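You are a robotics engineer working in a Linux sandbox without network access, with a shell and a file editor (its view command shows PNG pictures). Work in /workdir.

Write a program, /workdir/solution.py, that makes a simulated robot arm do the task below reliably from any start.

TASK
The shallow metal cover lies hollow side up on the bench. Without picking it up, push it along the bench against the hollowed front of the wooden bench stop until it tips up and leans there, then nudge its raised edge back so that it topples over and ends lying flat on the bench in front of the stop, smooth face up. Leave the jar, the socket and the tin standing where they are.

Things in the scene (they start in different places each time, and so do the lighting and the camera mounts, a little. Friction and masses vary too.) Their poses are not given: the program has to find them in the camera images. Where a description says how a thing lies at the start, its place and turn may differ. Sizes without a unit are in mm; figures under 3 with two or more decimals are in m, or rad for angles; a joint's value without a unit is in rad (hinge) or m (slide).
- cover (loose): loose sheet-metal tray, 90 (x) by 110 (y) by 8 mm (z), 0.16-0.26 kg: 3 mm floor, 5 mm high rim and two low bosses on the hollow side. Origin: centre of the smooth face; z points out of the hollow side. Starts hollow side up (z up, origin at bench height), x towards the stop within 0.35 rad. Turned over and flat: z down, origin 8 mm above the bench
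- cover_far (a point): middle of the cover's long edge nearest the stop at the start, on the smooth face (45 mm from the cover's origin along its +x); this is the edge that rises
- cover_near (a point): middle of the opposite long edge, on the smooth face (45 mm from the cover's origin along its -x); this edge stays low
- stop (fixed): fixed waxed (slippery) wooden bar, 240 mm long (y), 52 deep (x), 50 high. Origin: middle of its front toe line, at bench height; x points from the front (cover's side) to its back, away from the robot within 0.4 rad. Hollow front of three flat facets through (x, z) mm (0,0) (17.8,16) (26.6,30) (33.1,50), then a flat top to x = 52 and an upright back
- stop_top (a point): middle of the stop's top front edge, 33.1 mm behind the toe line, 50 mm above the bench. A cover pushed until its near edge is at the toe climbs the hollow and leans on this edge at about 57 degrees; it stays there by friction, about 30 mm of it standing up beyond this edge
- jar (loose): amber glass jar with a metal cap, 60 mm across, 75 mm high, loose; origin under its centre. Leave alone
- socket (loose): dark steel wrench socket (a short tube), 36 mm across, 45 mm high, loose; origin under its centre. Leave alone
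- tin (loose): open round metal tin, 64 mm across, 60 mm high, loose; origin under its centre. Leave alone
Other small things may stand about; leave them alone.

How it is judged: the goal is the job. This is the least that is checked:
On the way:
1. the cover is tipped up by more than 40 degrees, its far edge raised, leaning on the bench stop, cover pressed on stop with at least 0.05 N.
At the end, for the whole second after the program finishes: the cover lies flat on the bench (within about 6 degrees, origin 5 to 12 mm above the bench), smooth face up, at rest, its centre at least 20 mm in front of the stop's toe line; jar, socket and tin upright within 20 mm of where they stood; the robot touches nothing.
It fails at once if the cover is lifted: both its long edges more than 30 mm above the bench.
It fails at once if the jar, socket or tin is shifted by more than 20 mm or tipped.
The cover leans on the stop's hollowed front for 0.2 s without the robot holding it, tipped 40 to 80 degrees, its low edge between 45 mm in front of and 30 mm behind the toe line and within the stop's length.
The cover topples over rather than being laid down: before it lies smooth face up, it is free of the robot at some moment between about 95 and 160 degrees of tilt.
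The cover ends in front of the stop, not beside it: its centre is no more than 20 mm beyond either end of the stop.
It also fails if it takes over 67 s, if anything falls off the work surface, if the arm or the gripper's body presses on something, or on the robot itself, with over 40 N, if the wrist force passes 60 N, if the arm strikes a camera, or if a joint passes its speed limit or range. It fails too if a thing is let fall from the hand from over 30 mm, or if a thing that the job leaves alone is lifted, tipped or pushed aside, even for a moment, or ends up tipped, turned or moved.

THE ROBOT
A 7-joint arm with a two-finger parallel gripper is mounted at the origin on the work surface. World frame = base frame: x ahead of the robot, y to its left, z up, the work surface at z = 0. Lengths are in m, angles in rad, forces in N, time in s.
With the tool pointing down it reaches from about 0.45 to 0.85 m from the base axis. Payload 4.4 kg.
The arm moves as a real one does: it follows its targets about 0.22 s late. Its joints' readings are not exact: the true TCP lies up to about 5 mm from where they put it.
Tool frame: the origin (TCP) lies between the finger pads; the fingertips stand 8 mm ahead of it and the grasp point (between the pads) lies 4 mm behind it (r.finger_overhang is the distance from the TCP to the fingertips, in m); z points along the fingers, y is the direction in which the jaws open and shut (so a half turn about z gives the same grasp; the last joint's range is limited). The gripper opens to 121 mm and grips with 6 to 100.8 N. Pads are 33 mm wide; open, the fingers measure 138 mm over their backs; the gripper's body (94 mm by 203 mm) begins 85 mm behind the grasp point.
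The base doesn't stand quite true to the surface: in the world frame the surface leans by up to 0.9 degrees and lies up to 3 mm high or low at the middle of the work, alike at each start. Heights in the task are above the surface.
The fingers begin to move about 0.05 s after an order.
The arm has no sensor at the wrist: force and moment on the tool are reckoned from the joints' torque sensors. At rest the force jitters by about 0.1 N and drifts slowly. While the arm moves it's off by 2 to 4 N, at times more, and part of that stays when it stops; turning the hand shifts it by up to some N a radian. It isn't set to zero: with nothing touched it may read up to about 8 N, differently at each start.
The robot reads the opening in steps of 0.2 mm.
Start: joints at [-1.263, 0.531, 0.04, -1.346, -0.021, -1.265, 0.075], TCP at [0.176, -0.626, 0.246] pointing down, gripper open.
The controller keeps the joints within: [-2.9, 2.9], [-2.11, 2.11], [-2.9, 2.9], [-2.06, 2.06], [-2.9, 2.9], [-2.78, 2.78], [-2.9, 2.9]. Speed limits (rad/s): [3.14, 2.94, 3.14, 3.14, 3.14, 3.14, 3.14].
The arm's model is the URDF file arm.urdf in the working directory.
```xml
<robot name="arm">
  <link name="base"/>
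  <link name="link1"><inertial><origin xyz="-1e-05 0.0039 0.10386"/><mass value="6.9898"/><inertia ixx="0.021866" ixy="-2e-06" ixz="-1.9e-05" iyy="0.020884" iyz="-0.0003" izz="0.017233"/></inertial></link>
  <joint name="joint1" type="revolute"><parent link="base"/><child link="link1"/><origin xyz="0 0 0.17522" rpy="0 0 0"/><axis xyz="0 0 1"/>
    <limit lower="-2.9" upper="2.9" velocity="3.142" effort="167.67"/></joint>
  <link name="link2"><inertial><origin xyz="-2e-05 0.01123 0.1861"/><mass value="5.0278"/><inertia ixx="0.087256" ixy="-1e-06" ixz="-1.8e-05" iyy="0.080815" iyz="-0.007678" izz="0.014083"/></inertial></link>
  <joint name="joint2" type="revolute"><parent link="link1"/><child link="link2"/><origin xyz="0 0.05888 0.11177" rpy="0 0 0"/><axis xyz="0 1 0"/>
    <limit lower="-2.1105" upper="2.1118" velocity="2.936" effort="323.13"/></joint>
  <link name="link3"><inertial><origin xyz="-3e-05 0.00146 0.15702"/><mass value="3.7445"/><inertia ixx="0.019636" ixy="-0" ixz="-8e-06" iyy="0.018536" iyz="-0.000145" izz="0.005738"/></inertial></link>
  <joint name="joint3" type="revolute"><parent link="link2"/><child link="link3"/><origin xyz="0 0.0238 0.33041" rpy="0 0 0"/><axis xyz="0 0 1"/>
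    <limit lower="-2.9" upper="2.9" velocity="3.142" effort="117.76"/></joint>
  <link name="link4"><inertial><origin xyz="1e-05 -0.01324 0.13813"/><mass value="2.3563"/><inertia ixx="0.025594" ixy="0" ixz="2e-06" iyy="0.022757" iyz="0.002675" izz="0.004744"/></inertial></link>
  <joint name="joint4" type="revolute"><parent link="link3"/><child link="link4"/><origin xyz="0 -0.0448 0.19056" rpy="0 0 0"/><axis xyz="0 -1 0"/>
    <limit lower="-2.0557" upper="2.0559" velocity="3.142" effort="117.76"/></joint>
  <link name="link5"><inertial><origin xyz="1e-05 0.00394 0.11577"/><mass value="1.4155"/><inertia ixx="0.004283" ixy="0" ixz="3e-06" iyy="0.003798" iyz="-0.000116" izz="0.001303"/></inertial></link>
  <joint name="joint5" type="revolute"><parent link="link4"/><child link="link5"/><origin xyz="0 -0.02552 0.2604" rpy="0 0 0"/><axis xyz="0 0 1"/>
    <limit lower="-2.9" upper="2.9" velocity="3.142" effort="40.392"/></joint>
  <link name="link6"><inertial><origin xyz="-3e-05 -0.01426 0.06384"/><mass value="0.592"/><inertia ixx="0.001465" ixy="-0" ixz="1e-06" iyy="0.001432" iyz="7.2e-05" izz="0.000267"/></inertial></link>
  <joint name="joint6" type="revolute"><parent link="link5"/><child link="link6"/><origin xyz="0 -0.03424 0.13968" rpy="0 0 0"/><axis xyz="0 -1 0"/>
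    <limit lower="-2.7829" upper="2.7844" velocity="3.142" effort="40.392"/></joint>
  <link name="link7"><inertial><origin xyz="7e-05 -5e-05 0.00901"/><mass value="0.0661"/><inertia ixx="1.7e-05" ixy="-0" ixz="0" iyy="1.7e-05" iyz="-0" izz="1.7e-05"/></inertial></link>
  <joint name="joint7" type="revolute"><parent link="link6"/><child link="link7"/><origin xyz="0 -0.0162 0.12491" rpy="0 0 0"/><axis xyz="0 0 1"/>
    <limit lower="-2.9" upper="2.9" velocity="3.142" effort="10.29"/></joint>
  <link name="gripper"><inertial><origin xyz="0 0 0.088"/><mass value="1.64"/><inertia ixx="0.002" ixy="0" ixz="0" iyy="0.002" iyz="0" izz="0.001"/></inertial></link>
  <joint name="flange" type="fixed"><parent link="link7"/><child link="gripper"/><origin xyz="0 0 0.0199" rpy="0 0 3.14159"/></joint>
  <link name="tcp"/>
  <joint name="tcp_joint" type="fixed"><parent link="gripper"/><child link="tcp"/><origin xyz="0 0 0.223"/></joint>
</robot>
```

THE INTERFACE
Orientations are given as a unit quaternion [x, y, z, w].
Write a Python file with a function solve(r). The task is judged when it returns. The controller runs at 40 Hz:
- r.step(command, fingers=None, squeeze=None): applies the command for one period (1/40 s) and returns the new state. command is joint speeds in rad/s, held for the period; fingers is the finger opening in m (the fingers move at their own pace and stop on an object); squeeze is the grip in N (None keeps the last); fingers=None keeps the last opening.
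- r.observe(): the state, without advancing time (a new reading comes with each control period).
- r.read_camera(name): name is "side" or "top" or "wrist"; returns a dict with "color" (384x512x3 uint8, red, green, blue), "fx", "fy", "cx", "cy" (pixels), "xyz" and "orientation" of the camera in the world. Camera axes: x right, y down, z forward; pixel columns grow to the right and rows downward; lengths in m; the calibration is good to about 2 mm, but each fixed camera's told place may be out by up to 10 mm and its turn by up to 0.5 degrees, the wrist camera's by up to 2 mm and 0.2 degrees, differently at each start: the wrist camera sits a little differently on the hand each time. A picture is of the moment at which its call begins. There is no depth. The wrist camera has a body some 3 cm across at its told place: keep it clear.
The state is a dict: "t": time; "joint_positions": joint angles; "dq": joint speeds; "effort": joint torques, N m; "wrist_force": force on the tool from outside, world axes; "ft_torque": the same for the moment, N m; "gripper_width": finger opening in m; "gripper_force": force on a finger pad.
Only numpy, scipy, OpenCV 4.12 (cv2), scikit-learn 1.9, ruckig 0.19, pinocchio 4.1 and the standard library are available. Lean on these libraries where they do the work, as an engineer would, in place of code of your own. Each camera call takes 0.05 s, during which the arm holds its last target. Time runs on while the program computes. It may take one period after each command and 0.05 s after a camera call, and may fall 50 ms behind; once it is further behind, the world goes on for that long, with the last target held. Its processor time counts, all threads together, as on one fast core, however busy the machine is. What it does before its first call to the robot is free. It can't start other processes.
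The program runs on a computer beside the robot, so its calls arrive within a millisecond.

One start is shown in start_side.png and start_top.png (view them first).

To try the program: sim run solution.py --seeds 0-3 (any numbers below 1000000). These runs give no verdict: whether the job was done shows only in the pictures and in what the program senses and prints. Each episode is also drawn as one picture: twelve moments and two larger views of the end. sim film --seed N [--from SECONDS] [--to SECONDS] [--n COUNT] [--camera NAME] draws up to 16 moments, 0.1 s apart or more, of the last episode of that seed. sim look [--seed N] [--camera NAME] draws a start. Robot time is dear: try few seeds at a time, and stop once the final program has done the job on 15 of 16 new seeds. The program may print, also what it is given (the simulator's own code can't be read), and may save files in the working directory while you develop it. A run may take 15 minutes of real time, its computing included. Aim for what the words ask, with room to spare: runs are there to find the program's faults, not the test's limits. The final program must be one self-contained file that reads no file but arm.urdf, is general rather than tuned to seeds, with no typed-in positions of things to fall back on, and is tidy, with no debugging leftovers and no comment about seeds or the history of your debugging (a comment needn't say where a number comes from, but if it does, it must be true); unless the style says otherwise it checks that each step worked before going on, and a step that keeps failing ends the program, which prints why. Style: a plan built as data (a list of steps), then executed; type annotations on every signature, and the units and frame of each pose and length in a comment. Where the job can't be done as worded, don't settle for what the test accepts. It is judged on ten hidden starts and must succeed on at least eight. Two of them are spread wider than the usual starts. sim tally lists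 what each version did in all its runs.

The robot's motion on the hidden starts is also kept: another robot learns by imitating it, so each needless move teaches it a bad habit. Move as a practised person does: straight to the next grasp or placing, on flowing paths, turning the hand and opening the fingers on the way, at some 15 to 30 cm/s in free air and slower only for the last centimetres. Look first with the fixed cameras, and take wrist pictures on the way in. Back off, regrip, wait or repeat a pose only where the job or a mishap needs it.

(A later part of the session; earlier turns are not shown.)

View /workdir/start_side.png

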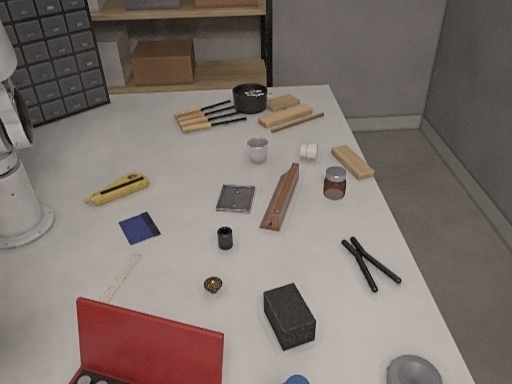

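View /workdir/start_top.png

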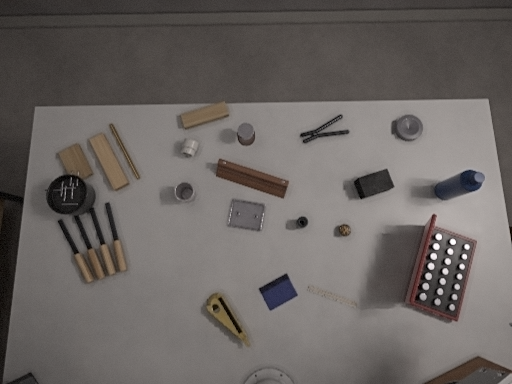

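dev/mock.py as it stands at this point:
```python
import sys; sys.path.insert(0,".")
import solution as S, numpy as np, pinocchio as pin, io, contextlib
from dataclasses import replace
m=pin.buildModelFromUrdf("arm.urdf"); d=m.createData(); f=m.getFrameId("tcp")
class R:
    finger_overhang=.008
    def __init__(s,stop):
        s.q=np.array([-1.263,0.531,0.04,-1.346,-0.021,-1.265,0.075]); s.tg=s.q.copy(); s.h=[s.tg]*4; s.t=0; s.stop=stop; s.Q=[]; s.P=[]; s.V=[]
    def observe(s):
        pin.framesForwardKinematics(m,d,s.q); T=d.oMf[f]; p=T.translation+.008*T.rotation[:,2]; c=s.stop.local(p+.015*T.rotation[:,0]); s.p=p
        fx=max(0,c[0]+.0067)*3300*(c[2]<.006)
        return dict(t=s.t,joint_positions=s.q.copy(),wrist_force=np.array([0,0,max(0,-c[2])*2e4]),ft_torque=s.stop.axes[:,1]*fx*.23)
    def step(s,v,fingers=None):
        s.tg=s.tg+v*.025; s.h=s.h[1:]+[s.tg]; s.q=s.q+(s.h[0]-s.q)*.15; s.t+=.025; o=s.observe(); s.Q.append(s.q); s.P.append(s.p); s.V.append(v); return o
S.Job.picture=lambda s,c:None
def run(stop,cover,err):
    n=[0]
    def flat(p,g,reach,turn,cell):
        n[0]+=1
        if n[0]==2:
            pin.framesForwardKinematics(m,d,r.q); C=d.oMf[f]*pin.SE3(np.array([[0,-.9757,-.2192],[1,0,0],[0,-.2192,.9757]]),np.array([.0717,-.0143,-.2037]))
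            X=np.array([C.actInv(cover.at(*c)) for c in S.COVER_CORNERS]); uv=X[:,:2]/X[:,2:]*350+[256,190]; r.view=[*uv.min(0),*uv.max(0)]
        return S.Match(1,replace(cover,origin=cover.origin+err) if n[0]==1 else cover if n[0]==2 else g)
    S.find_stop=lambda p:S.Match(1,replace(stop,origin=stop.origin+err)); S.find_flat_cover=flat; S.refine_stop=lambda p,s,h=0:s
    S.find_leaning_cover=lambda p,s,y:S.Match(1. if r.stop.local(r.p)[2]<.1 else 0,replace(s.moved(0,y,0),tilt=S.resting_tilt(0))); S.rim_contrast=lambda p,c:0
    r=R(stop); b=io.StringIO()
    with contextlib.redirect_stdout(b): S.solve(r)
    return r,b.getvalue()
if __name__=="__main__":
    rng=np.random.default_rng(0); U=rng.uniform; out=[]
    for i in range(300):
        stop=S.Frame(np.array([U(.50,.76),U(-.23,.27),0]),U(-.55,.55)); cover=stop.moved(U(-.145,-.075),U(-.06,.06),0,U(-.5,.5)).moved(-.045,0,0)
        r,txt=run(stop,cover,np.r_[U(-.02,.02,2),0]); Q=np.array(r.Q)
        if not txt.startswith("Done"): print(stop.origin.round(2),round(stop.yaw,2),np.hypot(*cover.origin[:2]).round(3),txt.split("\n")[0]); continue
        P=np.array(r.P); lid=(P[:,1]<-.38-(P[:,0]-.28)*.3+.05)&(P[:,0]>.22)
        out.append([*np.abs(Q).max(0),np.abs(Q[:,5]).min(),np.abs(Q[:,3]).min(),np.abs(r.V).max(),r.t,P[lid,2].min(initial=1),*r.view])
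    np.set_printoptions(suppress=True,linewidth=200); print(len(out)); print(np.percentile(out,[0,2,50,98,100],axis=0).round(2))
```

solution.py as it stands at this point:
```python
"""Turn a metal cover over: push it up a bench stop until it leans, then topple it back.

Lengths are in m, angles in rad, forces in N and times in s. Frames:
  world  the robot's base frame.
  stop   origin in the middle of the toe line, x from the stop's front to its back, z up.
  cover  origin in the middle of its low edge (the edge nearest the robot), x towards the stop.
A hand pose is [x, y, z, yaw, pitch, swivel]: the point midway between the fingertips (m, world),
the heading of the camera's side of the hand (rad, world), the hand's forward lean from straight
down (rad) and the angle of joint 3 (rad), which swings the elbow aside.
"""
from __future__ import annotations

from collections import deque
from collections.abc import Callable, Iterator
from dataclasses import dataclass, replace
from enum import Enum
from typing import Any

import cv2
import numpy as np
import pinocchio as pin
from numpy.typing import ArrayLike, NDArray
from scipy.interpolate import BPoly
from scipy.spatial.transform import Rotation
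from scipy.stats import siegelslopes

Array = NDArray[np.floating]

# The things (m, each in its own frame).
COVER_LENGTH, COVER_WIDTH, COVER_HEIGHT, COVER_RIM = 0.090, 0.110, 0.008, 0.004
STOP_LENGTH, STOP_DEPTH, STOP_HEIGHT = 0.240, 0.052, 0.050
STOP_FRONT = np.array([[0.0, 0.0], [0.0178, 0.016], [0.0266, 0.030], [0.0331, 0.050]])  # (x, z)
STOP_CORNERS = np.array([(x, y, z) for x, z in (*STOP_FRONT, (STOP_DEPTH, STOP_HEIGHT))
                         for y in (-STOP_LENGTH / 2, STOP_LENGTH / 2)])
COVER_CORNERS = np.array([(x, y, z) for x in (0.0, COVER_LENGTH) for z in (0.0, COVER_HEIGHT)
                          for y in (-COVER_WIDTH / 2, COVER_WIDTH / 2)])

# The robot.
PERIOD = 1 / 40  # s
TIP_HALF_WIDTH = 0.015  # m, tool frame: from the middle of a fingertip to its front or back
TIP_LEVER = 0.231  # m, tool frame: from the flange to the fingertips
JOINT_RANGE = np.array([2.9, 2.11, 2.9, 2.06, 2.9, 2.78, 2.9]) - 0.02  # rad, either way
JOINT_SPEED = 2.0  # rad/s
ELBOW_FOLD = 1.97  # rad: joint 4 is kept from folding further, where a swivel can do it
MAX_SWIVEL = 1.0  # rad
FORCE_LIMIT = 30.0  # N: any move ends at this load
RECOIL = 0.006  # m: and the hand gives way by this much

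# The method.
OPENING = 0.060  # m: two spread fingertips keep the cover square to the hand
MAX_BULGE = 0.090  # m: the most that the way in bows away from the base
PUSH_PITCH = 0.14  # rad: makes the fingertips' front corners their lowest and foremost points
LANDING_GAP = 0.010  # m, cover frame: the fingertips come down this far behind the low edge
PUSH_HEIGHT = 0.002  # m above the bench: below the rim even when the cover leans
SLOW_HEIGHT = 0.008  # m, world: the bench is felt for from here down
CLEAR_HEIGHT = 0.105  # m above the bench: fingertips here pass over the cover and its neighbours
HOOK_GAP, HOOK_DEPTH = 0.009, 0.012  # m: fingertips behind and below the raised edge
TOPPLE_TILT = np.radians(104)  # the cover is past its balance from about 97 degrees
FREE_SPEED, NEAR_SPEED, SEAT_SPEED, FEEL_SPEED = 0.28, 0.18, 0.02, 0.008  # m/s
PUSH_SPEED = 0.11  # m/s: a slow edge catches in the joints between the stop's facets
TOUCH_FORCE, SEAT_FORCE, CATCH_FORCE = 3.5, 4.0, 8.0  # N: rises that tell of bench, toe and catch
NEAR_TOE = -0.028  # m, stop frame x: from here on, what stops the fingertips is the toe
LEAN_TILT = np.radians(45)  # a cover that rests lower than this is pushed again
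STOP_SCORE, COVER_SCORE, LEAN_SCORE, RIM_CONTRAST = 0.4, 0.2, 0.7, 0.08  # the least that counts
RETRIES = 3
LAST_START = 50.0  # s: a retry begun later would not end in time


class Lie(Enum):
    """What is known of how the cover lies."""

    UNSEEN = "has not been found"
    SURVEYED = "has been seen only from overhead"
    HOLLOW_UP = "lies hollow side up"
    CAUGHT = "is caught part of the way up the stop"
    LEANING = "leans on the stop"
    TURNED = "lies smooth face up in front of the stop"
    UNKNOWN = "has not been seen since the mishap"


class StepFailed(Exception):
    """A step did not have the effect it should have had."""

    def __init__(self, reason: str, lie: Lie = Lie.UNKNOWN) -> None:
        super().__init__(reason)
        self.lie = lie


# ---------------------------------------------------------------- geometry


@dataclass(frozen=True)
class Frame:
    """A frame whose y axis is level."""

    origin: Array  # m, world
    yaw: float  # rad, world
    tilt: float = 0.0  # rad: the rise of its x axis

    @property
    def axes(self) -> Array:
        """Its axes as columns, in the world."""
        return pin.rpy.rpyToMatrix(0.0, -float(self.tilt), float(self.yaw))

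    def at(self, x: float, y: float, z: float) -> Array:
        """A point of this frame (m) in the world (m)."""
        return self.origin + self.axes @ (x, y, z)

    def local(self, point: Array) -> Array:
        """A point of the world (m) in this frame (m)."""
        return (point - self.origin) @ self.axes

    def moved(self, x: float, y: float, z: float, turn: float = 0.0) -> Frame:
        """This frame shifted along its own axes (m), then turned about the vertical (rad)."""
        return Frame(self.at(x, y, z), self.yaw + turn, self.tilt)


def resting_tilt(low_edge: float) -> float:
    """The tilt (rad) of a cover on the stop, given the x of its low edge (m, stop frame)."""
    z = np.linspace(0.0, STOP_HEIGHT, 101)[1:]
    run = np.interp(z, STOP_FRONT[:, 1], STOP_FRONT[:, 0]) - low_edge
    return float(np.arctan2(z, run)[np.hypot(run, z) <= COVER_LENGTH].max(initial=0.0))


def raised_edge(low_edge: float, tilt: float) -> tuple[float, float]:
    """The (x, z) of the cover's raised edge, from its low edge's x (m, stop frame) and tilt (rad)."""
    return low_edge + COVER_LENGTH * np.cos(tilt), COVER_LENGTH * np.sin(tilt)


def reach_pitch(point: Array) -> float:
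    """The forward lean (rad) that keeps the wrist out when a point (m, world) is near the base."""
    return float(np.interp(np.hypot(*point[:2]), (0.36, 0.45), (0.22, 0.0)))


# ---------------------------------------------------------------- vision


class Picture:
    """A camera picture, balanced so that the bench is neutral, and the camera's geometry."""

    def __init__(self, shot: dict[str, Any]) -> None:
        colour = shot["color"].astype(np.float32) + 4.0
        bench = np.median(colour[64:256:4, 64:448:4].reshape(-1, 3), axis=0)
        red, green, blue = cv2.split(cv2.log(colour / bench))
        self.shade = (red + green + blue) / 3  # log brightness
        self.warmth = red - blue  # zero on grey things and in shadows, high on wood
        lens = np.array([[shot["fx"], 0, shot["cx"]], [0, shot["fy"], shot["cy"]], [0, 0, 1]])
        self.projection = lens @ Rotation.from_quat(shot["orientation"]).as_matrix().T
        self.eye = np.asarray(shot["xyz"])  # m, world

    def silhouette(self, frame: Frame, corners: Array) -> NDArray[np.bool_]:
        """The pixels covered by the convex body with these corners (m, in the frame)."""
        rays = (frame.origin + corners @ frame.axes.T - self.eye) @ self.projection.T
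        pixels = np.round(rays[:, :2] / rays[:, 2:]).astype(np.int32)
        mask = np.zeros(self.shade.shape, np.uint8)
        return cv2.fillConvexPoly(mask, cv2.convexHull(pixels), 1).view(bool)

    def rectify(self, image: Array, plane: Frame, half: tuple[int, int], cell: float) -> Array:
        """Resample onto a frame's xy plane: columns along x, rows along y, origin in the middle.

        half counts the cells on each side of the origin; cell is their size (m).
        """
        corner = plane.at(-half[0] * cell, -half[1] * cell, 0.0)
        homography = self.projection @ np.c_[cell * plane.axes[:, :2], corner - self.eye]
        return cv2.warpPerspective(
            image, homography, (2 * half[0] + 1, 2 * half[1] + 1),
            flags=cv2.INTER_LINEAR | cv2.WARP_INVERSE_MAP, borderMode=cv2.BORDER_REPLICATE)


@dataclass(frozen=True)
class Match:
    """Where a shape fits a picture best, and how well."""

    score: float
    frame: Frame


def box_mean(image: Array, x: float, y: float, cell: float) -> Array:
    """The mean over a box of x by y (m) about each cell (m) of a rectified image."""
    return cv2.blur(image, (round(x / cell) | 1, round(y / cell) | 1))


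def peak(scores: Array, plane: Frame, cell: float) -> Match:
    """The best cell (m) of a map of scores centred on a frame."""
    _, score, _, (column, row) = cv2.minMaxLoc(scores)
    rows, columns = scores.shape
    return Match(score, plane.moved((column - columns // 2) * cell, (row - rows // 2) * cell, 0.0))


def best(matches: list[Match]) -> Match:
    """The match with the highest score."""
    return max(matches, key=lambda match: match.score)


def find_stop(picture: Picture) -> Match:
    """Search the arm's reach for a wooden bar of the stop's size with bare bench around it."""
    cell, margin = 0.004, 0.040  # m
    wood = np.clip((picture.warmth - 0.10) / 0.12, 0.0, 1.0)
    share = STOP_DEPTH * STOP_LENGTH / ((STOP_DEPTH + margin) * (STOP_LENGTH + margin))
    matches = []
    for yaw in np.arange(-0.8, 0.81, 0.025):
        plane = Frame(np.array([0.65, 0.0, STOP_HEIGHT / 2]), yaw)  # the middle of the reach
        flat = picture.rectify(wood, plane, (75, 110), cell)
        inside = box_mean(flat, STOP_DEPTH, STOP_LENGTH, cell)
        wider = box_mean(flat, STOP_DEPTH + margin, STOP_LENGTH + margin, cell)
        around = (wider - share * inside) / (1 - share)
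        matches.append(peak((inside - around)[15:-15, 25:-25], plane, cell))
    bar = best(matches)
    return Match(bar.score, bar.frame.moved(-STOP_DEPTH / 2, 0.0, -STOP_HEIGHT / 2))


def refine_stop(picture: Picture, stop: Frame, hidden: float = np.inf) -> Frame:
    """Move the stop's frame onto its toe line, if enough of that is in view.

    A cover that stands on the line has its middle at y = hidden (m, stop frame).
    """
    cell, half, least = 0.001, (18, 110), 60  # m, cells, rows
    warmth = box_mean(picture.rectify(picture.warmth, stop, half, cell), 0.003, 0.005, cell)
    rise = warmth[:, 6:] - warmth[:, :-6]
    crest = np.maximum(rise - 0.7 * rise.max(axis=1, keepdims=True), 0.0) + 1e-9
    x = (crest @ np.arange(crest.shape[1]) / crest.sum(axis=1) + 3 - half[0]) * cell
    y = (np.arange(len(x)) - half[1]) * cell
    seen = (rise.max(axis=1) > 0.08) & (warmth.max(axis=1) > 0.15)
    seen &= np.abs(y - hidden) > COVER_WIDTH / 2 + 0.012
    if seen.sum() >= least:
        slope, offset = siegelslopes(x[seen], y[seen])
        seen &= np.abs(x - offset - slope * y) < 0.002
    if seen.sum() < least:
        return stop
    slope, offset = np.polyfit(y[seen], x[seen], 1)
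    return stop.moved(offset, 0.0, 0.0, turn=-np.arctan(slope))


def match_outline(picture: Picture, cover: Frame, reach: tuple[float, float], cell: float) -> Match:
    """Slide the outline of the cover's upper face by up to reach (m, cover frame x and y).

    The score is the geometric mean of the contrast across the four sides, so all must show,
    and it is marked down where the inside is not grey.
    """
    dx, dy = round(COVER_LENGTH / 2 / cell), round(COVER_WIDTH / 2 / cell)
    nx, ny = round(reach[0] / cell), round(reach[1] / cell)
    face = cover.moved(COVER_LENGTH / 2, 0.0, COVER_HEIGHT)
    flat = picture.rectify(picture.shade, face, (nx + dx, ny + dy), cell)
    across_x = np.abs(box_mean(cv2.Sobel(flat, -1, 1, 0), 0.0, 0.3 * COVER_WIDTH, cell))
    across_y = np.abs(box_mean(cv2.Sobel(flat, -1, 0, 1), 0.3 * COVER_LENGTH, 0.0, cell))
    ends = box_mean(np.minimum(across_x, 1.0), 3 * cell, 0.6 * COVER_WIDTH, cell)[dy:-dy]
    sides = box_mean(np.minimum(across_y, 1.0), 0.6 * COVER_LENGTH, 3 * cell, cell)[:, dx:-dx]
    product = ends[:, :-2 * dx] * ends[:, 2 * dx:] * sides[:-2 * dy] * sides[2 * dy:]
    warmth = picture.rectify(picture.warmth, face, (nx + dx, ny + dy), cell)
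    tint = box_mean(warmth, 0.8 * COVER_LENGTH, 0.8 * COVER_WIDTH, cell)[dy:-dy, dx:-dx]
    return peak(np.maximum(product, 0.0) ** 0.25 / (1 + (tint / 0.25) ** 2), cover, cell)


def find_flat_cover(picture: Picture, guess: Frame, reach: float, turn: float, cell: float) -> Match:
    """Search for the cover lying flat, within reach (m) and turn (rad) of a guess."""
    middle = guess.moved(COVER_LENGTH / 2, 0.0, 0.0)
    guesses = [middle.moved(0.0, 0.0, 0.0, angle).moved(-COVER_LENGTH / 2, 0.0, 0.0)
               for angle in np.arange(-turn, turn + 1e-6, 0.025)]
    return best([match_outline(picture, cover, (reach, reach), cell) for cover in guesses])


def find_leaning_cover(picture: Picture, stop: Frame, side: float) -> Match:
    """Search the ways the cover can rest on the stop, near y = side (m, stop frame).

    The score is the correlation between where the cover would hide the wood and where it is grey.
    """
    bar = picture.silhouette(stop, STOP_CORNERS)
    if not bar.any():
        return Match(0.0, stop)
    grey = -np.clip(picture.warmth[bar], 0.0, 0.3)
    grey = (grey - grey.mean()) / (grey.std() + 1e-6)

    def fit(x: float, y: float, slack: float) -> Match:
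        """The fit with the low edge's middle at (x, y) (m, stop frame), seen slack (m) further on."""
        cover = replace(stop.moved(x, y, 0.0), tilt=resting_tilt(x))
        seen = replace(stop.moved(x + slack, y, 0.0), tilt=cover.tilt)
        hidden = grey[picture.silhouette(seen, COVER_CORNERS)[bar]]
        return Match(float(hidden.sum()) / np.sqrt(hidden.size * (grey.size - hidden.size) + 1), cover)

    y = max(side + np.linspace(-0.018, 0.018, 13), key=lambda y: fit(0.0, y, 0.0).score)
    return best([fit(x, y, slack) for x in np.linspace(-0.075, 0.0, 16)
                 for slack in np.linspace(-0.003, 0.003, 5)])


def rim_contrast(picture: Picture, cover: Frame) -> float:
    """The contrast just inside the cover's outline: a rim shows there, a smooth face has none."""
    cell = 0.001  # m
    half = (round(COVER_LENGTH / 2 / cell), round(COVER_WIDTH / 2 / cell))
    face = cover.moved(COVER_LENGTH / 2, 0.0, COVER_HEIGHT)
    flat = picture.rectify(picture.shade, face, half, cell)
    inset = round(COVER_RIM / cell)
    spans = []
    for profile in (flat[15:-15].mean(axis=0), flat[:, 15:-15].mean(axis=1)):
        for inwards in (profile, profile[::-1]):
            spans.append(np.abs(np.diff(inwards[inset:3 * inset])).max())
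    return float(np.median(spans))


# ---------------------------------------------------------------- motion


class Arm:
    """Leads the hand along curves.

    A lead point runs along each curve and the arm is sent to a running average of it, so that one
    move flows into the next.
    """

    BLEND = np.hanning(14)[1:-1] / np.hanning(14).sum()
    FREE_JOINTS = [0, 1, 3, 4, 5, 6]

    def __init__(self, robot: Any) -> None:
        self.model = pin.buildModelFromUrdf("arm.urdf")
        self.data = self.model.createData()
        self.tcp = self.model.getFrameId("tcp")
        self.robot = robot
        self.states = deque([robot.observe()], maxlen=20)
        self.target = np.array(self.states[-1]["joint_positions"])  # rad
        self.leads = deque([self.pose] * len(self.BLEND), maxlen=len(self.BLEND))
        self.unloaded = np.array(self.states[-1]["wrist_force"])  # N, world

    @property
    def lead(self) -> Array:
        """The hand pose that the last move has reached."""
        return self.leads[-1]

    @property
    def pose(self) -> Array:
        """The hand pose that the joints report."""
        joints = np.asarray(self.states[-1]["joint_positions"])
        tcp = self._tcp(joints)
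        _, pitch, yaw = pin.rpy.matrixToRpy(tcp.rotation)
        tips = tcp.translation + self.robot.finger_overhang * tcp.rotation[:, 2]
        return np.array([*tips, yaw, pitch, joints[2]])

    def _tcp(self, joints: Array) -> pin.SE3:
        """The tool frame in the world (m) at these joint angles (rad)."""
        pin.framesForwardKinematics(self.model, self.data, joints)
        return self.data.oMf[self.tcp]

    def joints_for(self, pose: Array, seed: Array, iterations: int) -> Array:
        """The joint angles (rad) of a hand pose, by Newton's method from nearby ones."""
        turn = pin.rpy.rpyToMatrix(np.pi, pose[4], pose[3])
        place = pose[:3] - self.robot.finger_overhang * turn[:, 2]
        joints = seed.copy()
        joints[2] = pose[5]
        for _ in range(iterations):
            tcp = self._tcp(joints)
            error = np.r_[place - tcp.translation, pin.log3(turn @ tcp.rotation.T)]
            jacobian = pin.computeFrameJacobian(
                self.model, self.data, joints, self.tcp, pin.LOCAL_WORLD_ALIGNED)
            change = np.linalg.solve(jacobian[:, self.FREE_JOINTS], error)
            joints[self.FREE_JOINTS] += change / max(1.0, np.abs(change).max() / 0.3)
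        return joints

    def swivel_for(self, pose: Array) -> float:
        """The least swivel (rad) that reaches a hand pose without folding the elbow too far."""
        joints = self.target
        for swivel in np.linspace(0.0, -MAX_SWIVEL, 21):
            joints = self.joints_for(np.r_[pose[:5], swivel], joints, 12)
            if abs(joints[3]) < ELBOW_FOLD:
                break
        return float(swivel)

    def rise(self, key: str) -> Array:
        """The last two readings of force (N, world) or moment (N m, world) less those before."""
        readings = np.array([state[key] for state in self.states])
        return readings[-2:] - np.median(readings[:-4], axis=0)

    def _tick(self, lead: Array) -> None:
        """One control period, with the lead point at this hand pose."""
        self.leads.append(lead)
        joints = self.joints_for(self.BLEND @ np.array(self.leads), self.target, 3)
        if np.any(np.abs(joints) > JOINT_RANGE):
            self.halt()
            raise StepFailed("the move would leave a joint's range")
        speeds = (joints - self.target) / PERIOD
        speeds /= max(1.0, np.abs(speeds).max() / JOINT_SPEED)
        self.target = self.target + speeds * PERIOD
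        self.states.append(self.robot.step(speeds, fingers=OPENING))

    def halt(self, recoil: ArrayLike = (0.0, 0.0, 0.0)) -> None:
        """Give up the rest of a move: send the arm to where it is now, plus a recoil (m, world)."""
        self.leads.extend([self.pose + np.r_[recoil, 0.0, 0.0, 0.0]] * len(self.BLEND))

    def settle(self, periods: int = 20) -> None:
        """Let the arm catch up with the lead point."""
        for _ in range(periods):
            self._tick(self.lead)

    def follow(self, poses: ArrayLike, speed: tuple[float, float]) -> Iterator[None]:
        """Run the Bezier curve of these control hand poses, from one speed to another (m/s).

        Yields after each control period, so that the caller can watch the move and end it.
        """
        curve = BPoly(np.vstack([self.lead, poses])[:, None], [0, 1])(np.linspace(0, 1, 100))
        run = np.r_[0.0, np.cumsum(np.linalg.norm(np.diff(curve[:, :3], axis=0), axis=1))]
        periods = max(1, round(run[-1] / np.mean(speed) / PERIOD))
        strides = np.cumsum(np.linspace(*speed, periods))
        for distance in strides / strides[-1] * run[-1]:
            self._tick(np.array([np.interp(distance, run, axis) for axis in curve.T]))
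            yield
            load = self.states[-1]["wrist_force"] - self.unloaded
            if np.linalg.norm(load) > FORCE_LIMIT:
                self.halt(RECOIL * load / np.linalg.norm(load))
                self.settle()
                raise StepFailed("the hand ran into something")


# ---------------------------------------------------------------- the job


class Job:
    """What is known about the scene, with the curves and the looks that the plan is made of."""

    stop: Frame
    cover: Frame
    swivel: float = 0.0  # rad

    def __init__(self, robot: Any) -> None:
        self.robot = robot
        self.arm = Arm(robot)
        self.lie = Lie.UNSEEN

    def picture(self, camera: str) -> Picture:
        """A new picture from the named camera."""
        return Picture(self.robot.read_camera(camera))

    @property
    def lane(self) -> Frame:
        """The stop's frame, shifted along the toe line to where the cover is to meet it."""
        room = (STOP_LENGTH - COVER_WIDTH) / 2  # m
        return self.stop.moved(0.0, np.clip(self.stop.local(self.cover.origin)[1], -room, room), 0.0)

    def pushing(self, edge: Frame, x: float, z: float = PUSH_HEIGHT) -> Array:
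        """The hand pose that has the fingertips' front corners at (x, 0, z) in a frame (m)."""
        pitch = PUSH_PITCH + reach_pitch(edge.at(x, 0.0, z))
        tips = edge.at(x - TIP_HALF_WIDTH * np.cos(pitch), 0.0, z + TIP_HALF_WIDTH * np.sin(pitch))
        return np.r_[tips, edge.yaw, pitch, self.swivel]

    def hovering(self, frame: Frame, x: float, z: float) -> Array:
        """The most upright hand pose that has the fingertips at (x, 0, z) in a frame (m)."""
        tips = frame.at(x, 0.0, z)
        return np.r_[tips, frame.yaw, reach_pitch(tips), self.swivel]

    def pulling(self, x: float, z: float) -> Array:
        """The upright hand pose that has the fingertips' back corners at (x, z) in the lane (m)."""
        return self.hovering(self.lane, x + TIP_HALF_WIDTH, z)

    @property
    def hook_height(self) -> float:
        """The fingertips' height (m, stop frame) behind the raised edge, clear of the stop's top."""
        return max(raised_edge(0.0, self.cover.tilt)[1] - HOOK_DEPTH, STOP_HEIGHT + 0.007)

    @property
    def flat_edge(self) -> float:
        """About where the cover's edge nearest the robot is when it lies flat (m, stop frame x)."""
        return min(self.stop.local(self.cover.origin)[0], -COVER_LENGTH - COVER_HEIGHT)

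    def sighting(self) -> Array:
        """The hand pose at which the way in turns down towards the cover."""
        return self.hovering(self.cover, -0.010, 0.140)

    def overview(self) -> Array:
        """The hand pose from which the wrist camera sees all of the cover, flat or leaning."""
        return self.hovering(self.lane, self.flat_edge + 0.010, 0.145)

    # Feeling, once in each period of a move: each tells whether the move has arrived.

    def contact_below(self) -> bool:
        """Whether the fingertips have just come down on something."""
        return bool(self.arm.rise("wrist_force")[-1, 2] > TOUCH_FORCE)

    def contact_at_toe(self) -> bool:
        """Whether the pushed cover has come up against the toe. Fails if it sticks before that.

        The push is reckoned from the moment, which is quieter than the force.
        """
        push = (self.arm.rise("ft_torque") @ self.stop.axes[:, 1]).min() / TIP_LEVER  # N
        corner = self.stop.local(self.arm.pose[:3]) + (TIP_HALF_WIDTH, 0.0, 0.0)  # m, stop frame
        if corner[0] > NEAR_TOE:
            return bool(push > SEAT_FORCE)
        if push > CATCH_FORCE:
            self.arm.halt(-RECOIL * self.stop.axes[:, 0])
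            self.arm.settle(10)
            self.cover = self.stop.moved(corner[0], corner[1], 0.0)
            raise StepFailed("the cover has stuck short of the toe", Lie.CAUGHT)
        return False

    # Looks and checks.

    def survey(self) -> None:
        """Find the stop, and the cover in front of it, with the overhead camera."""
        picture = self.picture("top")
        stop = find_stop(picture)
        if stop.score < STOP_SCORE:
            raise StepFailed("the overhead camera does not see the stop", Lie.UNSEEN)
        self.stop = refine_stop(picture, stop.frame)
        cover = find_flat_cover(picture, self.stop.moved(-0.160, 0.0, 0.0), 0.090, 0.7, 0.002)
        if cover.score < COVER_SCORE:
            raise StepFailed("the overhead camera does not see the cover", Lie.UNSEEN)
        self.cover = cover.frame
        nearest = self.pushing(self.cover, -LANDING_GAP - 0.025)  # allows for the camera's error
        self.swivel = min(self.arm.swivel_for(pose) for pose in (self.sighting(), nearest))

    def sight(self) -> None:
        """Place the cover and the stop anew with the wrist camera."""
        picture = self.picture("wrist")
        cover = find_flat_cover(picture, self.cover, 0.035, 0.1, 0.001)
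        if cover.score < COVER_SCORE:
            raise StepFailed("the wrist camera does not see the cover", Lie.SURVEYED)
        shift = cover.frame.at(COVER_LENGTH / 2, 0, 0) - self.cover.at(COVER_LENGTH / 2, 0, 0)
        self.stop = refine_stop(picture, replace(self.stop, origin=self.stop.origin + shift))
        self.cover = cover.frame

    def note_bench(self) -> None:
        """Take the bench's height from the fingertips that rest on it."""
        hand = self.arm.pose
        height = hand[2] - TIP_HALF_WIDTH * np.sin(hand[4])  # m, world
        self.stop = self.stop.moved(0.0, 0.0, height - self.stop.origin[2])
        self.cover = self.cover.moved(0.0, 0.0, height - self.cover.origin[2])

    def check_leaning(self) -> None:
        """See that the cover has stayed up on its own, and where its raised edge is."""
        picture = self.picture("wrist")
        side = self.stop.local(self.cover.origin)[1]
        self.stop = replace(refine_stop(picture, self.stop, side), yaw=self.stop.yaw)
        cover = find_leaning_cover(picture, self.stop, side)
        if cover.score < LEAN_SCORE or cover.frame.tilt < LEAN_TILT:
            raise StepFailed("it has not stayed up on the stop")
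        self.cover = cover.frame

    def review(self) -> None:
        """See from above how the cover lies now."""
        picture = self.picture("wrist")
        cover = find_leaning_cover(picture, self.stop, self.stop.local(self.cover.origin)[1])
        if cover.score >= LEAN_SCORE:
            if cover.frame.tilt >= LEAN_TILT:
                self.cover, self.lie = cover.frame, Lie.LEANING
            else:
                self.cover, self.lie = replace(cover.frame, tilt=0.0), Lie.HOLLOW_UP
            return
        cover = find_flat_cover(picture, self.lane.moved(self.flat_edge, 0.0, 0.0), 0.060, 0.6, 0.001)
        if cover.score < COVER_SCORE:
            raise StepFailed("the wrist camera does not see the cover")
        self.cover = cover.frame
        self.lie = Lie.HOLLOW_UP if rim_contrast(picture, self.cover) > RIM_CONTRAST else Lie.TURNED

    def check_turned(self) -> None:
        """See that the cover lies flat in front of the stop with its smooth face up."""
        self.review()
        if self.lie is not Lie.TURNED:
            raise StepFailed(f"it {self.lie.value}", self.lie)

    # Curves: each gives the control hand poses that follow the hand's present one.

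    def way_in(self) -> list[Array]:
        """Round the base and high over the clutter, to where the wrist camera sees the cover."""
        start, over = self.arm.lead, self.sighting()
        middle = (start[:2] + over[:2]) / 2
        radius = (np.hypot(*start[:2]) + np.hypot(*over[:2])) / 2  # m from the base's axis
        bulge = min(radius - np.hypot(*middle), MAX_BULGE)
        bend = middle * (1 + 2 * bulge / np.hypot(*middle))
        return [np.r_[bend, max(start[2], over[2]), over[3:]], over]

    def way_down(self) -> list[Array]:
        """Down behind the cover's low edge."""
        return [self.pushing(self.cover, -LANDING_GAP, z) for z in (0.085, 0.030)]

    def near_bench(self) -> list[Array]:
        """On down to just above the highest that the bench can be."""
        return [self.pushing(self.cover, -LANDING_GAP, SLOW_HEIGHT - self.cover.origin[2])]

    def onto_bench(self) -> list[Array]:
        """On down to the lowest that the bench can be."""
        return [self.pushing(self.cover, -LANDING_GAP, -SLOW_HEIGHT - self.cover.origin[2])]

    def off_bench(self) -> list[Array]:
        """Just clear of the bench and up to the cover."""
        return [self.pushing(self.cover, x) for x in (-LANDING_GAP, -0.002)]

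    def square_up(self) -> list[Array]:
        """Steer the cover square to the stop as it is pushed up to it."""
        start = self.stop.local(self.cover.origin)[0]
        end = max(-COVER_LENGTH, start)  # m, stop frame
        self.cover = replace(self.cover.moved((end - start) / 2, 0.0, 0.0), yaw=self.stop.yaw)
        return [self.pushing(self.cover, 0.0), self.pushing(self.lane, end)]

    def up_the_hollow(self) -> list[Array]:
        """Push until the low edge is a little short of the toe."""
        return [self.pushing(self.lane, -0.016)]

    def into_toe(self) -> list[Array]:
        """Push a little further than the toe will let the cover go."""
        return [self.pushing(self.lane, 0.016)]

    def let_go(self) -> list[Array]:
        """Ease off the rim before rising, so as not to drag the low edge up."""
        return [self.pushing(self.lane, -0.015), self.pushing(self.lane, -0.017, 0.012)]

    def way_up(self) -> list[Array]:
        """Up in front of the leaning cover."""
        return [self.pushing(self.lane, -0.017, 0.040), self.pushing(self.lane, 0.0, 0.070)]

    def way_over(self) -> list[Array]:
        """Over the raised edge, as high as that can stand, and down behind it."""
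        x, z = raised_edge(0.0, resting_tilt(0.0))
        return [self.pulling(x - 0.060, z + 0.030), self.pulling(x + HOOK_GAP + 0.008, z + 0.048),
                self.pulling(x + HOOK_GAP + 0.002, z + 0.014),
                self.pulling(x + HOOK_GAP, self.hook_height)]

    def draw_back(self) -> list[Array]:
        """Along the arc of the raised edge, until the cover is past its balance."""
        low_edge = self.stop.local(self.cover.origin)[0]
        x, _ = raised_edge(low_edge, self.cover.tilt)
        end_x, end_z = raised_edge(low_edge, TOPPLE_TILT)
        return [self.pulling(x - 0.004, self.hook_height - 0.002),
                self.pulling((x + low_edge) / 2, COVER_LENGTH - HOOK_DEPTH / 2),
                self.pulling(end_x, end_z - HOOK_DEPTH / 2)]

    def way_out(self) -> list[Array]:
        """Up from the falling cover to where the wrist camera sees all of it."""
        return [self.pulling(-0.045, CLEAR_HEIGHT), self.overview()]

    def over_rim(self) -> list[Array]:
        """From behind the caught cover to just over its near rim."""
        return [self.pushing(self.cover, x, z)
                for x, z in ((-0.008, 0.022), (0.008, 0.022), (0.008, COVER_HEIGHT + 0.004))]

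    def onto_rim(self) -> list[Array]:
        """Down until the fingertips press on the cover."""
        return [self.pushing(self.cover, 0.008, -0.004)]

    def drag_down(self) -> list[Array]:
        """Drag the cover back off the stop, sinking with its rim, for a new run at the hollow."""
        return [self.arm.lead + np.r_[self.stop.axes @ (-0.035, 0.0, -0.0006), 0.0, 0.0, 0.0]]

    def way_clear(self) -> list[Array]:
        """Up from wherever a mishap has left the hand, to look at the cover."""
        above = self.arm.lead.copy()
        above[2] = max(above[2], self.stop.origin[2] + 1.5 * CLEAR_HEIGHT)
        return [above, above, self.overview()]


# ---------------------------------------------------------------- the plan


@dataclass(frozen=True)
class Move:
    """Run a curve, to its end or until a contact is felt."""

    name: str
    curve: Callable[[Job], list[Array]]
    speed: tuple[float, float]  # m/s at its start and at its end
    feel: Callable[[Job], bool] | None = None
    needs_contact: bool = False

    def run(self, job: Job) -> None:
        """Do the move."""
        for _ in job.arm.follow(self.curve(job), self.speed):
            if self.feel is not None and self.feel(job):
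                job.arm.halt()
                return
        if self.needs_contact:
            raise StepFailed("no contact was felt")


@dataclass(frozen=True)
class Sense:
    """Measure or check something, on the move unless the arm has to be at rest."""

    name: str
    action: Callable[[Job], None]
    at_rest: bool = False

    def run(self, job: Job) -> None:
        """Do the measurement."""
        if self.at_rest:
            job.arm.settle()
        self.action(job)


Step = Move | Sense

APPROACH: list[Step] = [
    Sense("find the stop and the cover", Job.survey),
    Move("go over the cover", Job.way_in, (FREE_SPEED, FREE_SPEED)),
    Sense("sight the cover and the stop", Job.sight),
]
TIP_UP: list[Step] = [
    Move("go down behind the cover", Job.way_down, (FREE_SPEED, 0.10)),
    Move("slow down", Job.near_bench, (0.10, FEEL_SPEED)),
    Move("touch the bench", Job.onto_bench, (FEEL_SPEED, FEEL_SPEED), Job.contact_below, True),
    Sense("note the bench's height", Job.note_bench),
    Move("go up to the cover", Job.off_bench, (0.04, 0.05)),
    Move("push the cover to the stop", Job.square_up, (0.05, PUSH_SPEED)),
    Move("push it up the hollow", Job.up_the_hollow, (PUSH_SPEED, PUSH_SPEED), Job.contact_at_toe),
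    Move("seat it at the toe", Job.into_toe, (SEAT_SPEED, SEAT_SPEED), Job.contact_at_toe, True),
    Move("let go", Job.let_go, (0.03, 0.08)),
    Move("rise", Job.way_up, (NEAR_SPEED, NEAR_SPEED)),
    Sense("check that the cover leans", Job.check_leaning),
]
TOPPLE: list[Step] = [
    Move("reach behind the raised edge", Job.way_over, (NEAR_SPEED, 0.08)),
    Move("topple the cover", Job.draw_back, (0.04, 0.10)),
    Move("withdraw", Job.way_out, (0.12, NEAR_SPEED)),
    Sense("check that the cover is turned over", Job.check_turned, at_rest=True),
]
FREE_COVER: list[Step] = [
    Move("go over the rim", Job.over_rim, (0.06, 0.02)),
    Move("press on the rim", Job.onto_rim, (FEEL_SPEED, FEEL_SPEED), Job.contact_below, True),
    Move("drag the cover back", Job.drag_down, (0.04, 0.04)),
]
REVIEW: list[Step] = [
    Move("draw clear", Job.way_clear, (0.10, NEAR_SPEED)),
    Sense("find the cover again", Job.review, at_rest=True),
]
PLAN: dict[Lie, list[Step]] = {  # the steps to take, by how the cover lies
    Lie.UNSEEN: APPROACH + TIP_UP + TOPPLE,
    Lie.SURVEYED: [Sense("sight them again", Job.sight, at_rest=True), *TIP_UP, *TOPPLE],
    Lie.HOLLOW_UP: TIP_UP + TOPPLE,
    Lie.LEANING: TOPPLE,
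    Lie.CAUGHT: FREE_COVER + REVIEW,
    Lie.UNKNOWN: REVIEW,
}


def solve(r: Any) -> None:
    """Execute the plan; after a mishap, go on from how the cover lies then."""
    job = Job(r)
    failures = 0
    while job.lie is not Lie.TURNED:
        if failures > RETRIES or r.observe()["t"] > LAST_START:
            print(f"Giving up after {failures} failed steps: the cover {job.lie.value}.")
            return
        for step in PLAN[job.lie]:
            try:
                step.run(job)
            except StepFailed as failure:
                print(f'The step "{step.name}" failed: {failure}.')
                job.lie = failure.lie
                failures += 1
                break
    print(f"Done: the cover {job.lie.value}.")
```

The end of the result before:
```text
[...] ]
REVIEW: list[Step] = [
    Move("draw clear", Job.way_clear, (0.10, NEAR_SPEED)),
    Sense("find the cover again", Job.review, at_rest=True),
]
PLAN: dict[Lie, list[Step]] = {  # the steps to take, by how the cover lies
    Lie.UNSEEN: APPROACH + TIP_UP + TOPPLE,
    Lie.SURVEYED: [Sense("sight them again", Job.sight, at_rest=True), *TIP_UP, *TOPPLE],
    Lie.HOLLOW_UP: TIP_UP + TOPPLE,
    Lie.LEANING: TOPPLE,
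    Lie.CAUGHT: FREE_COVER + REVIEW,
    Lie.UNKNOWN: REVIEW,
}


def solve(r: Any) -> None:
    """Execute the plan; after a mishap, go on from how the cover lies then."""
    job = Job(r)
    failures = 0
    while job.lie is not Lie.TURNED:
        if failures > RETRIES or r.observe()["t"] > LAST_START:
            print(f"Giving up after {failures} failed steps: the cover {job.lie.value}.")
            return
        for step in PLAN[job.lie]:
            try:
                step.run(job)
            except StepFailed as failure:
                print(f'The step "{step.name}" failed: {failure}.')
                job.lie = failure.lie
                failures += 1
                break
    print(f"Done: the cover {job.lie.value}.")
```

```bash
cd /workdir; python3 - <<'E'
s=open("solution.py").read()
def rep(a,b):
    global s
    assert s.count(a)==1,a
    s=s.replace(a,b)
rep('''        bulge = min(radius - np.hypot(*middle), MAX_BULGE)
        bend = middle * (1 + 2 * bulge / np.hypot(*middle))
        return [np.r_[bend, max(start[2], over[2]), over[3:]], over]
''','''        bend = middle * (1 + BOW * (radius / np.hypot(*middle) - 1))
        return [np.r_[place, start[2], over[3:]] for place in (bend, over[:2])] + [over]
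''')
rep("MAX_BULGE = 0.090  # m: the most that the way in bows away from the base\n","BOW = 1.7  # how far the way in bows round the base: 0 is straight, about 2.2 a circle\n")
rep('''"""The hand pose at which the way in turns down towards the cover."""
        return self.hovering(self.cover, -0.010, 0.140)''','''"""The hand pose at which the way in ends, heading down towards the cover's low edge."""
        return self.hovering(self.cover, -0.015, 0.095)''')
rep("for z in (0.085, 0.030)]","for z in (0.060, 0.025)]")
rep('''(Job.way_down''' if 0 else '''Job.way_down, (FREE_SPEED, 0.10)''','''Job.way_down, (NEAR_SPEED, 0.09)''')
rep("Job.near_bench, (0.10,","Job.near_bench, (0.09,")
rep("Job.way_in, (FREE_SPEED, FREE_SPEED)","Job.way_in, (0.30, 0.24)")
rep("FREE_SPEED, NEAR_SPEED, SEAT_SPEED, FEEL_SPEED = 0.28, 0.18, 0.02, 0.008","FREE_SPEED, NEAR_SPEED, SEAT_SPEED, FEEL_SPEED = 0.30, 0.18, 0.02, 0.008")
rep("(0.30, 0.24)","(FREE_SPEED, 0.24)")
rep('"""The (x, z) of the cover\'s raised edge, from its low edge\'s x (m, stop frame) and tilt (rad)."""','"""The raised edge\'s (x, z) from the low edge\'s x (m, stop frame) and the tilt (rad)."""')
rep("def match_outline(picture: Picture, cover: Frame, reach: tuple[float, float], cell: float)","def match_outline(picture: Picture, cover: Frame, reach: float, cell: float)")
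rep("    nx, ny = round(reach[0] / cell), round(reach[1] / cell)\n","    half = (dx + round(reach / cell), dy + round(reach / cell))\n")
s=s.replace("(nx + dx, ny + dy)","half").replace("(reach, reach), cell","reach, cell")
rep("def find_flat_cover(picture: Picture, guess: Frame, reach: float, turn: float, cell: float) -> Match:\n    \"\"\"Search for the cover lying flat, within reach (m) and turn (rad) of a guess.","def find_flat_cover(picture: Picture, guess: Frame, reach: float, turn: float,\n                    cell: float = 0.001) -> Match:\n    \"\"\"Search for the flat cover within reach (m) and turn (rad) of a guess, in cells (m).")
rep("0.035, 0.1, 0.001)","reach=0.035, turn=0.1)")
rep("        cover = find_flat_cover(picture, self.lane.moved(self.flat_edge, 0.0, 0.0), 0.060, 0.6, 0.001)","        guess = self.lane.moved(self.flat_edge, 0.0, 0.0)\n        cover = find_flat_cover(picture, guess, reach=0.060, turn=0.6)")
rep("        cover = find_flat_cover(picture, self.stop.moved(-0.160, 0.0, 0.0), 0.090, 0.7, 0.002)","        in_front = self.stop.moved(-COVER_LENGTH - 0.070, 0.0, 0.0)\n        cover = find_flat_cover(picture, in_front, reach=0.090, turn=0.7, cell=0.002)")
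rep('"""The fit with the low edge\'s middle at (x, y) (m, stop frame), seen slack (m) further on."""','"""The fit with the low edge at (x, y), seen displaced by slack in x (m, stop frame)."""')
rep("        return Match(float(hidden.sum()) / np.sqrt(hidden.size * (grey.size - hidden.size) + 1), cover)","        spread = np.sqrt(hidden.size * (grey.size - hidden.size) + 1)\n        return Match(float(hidden.sum() / spread), cover)")
rep("    y = max(side + np.linspace(-0.018, 0.018, 13), key=lambda y: fit(0.0, y, 0.0).score)\n","    across = best([fit(0.0, y, 0.0) for y in side + np.linspace(-0.018, 0.018, 13)])\n    y = stop.local(across.frame.origin)[1]\n")
rep("        return self.stop.moved(0.0, np.clip(self.stop.local(self.cover.origin)[1], -room, room), 0.0)","        side = np.clip(self.stop.local(self.cover.origin)[1], -room, room)  # m, stop frame y\n        return self.stop.moved(0.0, side, 0.0)")
rep("(m, stop frame) behind the raised edge, clear of the stop's top.","(m, stop frame) behind the raised edge, clear of the stop.")
rep('"""The upright hand pose that has the fingertips\' back corners at (x, z) in the lane (m)."""','"""The hand pose that has the fingertips\' back corners at (x, z) in the lane (m)."""')
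rep('''"""Steer the cover square to the stop as it is pushed up to it."""''','''"""Steer the cover square to the stop on the way to it; this settles the lane."""''')
rep('''    # Curves: each gives the control hand poses that follow the hand's present one.
''','''    # Curves: each gives the control hand poses that follow the hand's present one. Their lengths
    # are x and z in m, in the frame passed with them (the lane for a pulling pose).
''')
rep("        plane = Frame(np.array([0.65, 0.0, STOP_HEIGHT / 2]), yaw)  # the middle of the reach\n","        plane = Frame(np.array([np.mean(REACH), 0.0, STOP_HEIGHT / 2]), yaw)\n")
rep("JOINT_SPEED = 2.0","REACH = (0.45, 0.85)  # m from the base's axis, with the hand pointing down\nJOINT_SPEED = 2.0")
rep("(0.36, 0.45), (0.22, 0.0)","(REACH[0] - 0.09, REACH[0]), (0.22, 0.0)")
rep('''"""On down to just above the highest that the bench can be."""''','''"""On down to just above the bench."""''')
rep('''"""On down to the lowest that the bench can be."""''','''"""On down to below where the bench can be, so that the fingertips must meet it."""''')
rep("-SLOW_HEIGHT - self.cover.origin[2])]","-0.014 - self.cover.origin[2])]")
open("solution.py","w").write(s)
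E
sed -i 's/def flat(p,g,reach,turn,cell)/def flat(p,g,reach,turn,cell=0)/' dev/mock.py; python3 -m pyflakes solution.py; python3 dev/mock.py; awk 'length>100{print FILENAME": "FNR": "length}' solution.py; sed -n 280,425p solution.py
```

```text
300
[[  1.26   0.72   0.04   1.36   0.02   1.26   0.16   0.62   0.58   0.5   10.65   0.2  139.94  -0.78 252.58 104.2 ]
 [  1.26   0.78   0.04   1.55   0.02   1.26   0.23   0.65   0.76   0.54  10.9    0.21 141.31  18.65 257.17 120.3 ]
 [  1.26   0.9    0.04   1.91   0.16   1.26   0.59   0.79   1.25   0.78  11.95   0.23 169.67  69.65 282.71 161.31]
 [  1.26   1.1    1.     1.96   0.93   1.35   1.32   1.03   1.35   1.94  13.15   0.24 202.55 134.18 313.07 219.95]
 [  1.26   1.13   1.     1.99   1.18   1.45   2.07   1.05   1.35   2.    13.5    0.24 220.43 145.71 331.77 230.63]]
        spread = np.sqrt(hidden.size * (grey.size - hidden.size) + 1)
        return Match(float(hidden.sum() / spread), cover)

    across = best([fit(0.0, y, 0.0) for y in side + np.linspace(-0.018, 0.018, 13)])
    y = stop.local(across.frame.origin)[1]
    return best([fit(x, y, slack) for x in np.linspace(-0.075, 0.0, 16)
                 for slack in np.linspace(-0.003, 0.003, 5)])


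def rim_contrast(picture: Picture, cover: Frame) -> float:
    """The contrast just inside the cover's outline: a rim shows there, a smooth face has none."""
    cell = 0.001  # m
    half = (round(COVER_LENGTH / 2 / cell), round(COVER_WIDTH / 2 / cell))
    face = cover.moved(COVER_LENGTH / 2, 0.0, COVER_HEIGHT)
    flat = picture.rectify(picture.shade, face, half, cell)
    inset = round(COVER_RIM / cell)
    spans = []
    for profile in (flat[15:-15].mean(axis=0), flat[:, 15:-15].mean(axis=1)):
        for inwards in (profile, profile[::-1]):
            spans.append(np.abs(np.diff(inwards[inset:3 * inset])).max())
    return float(np.median(spans))


# ---------------------------------------------------------------- motion


class Arm:
    """Leads the hand along curves.

    A lead point runs along each curve and the arm is sent to a running average of it, so that one
    move flows into the next.
    """

    BLEND = np.hanning(14)[1:-1] / np.hanning(14).sum()
    FREE_JOINTS = [0, 1, 3, 4, 5, 6]

    def __init__(self, robot: Any) -> None:
        self.model = pin.buildModelFromUrdf("arm.urdf")
        self.data = self.model.createData()
        self.tcp = self.model.getFrameId("tcp")
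        self.robot = robot
        self.states = deque([robot.observe()], maxlen=20)
        self.target = np.array(self.states[-1]["joint_positions"])  # rad
        self.leads = deque([self.pose] * len(self.BLEND), maxlen=len(self.BLEND))
        self.unloaded = np.array(self.states[-1]["wrist_force"])  # N, world

    @property
    def lead(self) -> Array:
        """The hand pose that the last move has reached."""
        return self.leads[-1]

    @property
    def pose(self) -> Array:
        """The hand pose that the joints report."""
        joints = np.asarray(self.states[-1]["joint_positions"])
        tcp = self._tcp(joints)
        _, pitch, yaw = pin.rpy.matrixToRpy(tcp.rotation)
        tips = tcp.translation + self.robot.finger_overhang * tcp.rotation[:, 2]
        return np.array([*tips, yaw, pitch, joints[2]])

    def _tcp(self, joints: Array) -> pin.SE3:
        """The tool frame in the world (m) at these joint angles (rad)."""
        pin.framesForwardKinematics(self.model, self.data, joints)
        return self.data.oMf[self.tcp]

    def joints_for(self, pose: Array, seed: Array, iterations: int) -> Array:
        """The joint angles (rad) of a hand pose, by Newton's method from nearby ones."""
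        turn = pin.rpy.rpyToMatrix(np.pi, pose[4], pose[3])
        place = pose[:3] - self.robot.finger_overhang * turn[:, 2]
        joints = seed.copy()
        joints[2] = pose[5]
        for _ in range(iterations):
            tcp = self._tcp(joints)
            error = np.r_[place - tcp.translation, pin.log3(turn @ tcp.rotation.T)]
            jacobian = pin.computeFrameJacobian(
                self.model, self.data, joints, self.tcp, pin.LOCAL_WORLD_ALIGNED)
            change = np.linalg.solve(jacobian[:, self.FREE_JOINTS], error)
            joints[self.FREE_JOINTS] += change / max(1.0, np.abs(change).max() / 0.3)
        return joints

    def swivel_for(self, pose: Array) -> float:
        """The least swivel (rad) that reaches a hand pose without folding the elbow too far."""
        joints = self.target
        for swivel in np.linspace(0.0, -MAX_SWIVEL, 21):
            joints = self.joints_for(np.r_[pose[:5], swivel], joints, 12)
            if abs(joints[3]) < ELBOW_FOLD:
                break
        return float(swivel)

    def rise(self, key: str) -> Array:
        """The last two readings of force (N, world) or moment (N m, world) less those before."""
        readings = np.array([state[key] for state in self.states])
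        return readings[-2:] - np.median(readings[:-4], axis=0)

    def _tick(self, lead: Array) -> None:
        """One control period, with the lead point at this hand pose."""
        self.leads.append(lead)
        joints = self.joints_for(self.BLEND @ np.array(self.leads), self.target, 3)
        if np.any(np.abs(joints) > JOINT_RANGE):
            self.halt()
            raise StepFailed("the move would leave a joint's range")
        speeds = (joints - self.target) / PERIOD
        speeds /= max(1.0, np.abs(speeds).max() / JOINT_SPEED)
        self.target = self.target + speeds * PERIOD
        self.states.append(self.robot.step(speeds, fingers=OPENING))

    def halt(self, recoil: ArrayLike = (0.0, 0.0, 0.0)) -> None:
        """Give up the rest of a move: send the arm to where it is now, plus a recoil (m, world)."""
        self.leads.extend([self.pose + np.r_[recoil, 0.0, 0.0, 0.0]] * len(self.BLEND))

    def settle(self, periods: int = 20) -> None:
        """Let the arm catch up with the lead point."""
        for _ in range(periods):
            self._tick(self.lead)

    def follow(self, poses: ArrayLike, speed: tuple[float, float]) -> Iterator[None]:
        """Run the Bezier curve of these control hand poses, from one speed to another (m/s).

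        Yields after each control period, so that the caller can watch the move and end it.
        """
        curve = BPoly(np.vstack([self.lead, poses])[:, None], [0, 1])(np.linspace(0, 1, 100))
        run = np.r_[0.0, np.cumsum(np.linalg.norm(np.diff(curve[:, :3], axis=0), axis=1))]
        periods = max(1, round(run[-1] / np.mean(speed) / PERIOD))
        strides = np.cumsum(np.linspace(*speed, periods))
        for distance in strides / strides[-1] * run[-1]:
            self._tick(np.array([np.interp(distance, run, axis) for axis in curve.T]))
            yield
            load = self.states[-1]["wrist_force"] - self.unloaded
            if np.linalg.norm(load) > FORCE_LIMIT:
                self.halt(RECOIL * load / np.linalg.norm(load))
                self.settle()
                raise StepFailed("the hand ran into something")


# ---------------------------------------------------------------- the job


class Job:
    """What is known about the scene, with the curves and the looks that the plan is made of."""

    stop: Frame
    cover: Frame
    swivel: float = 0.0  # rad

    def __init__(self, robot: Any) -> None:
        self.robot = robot
```

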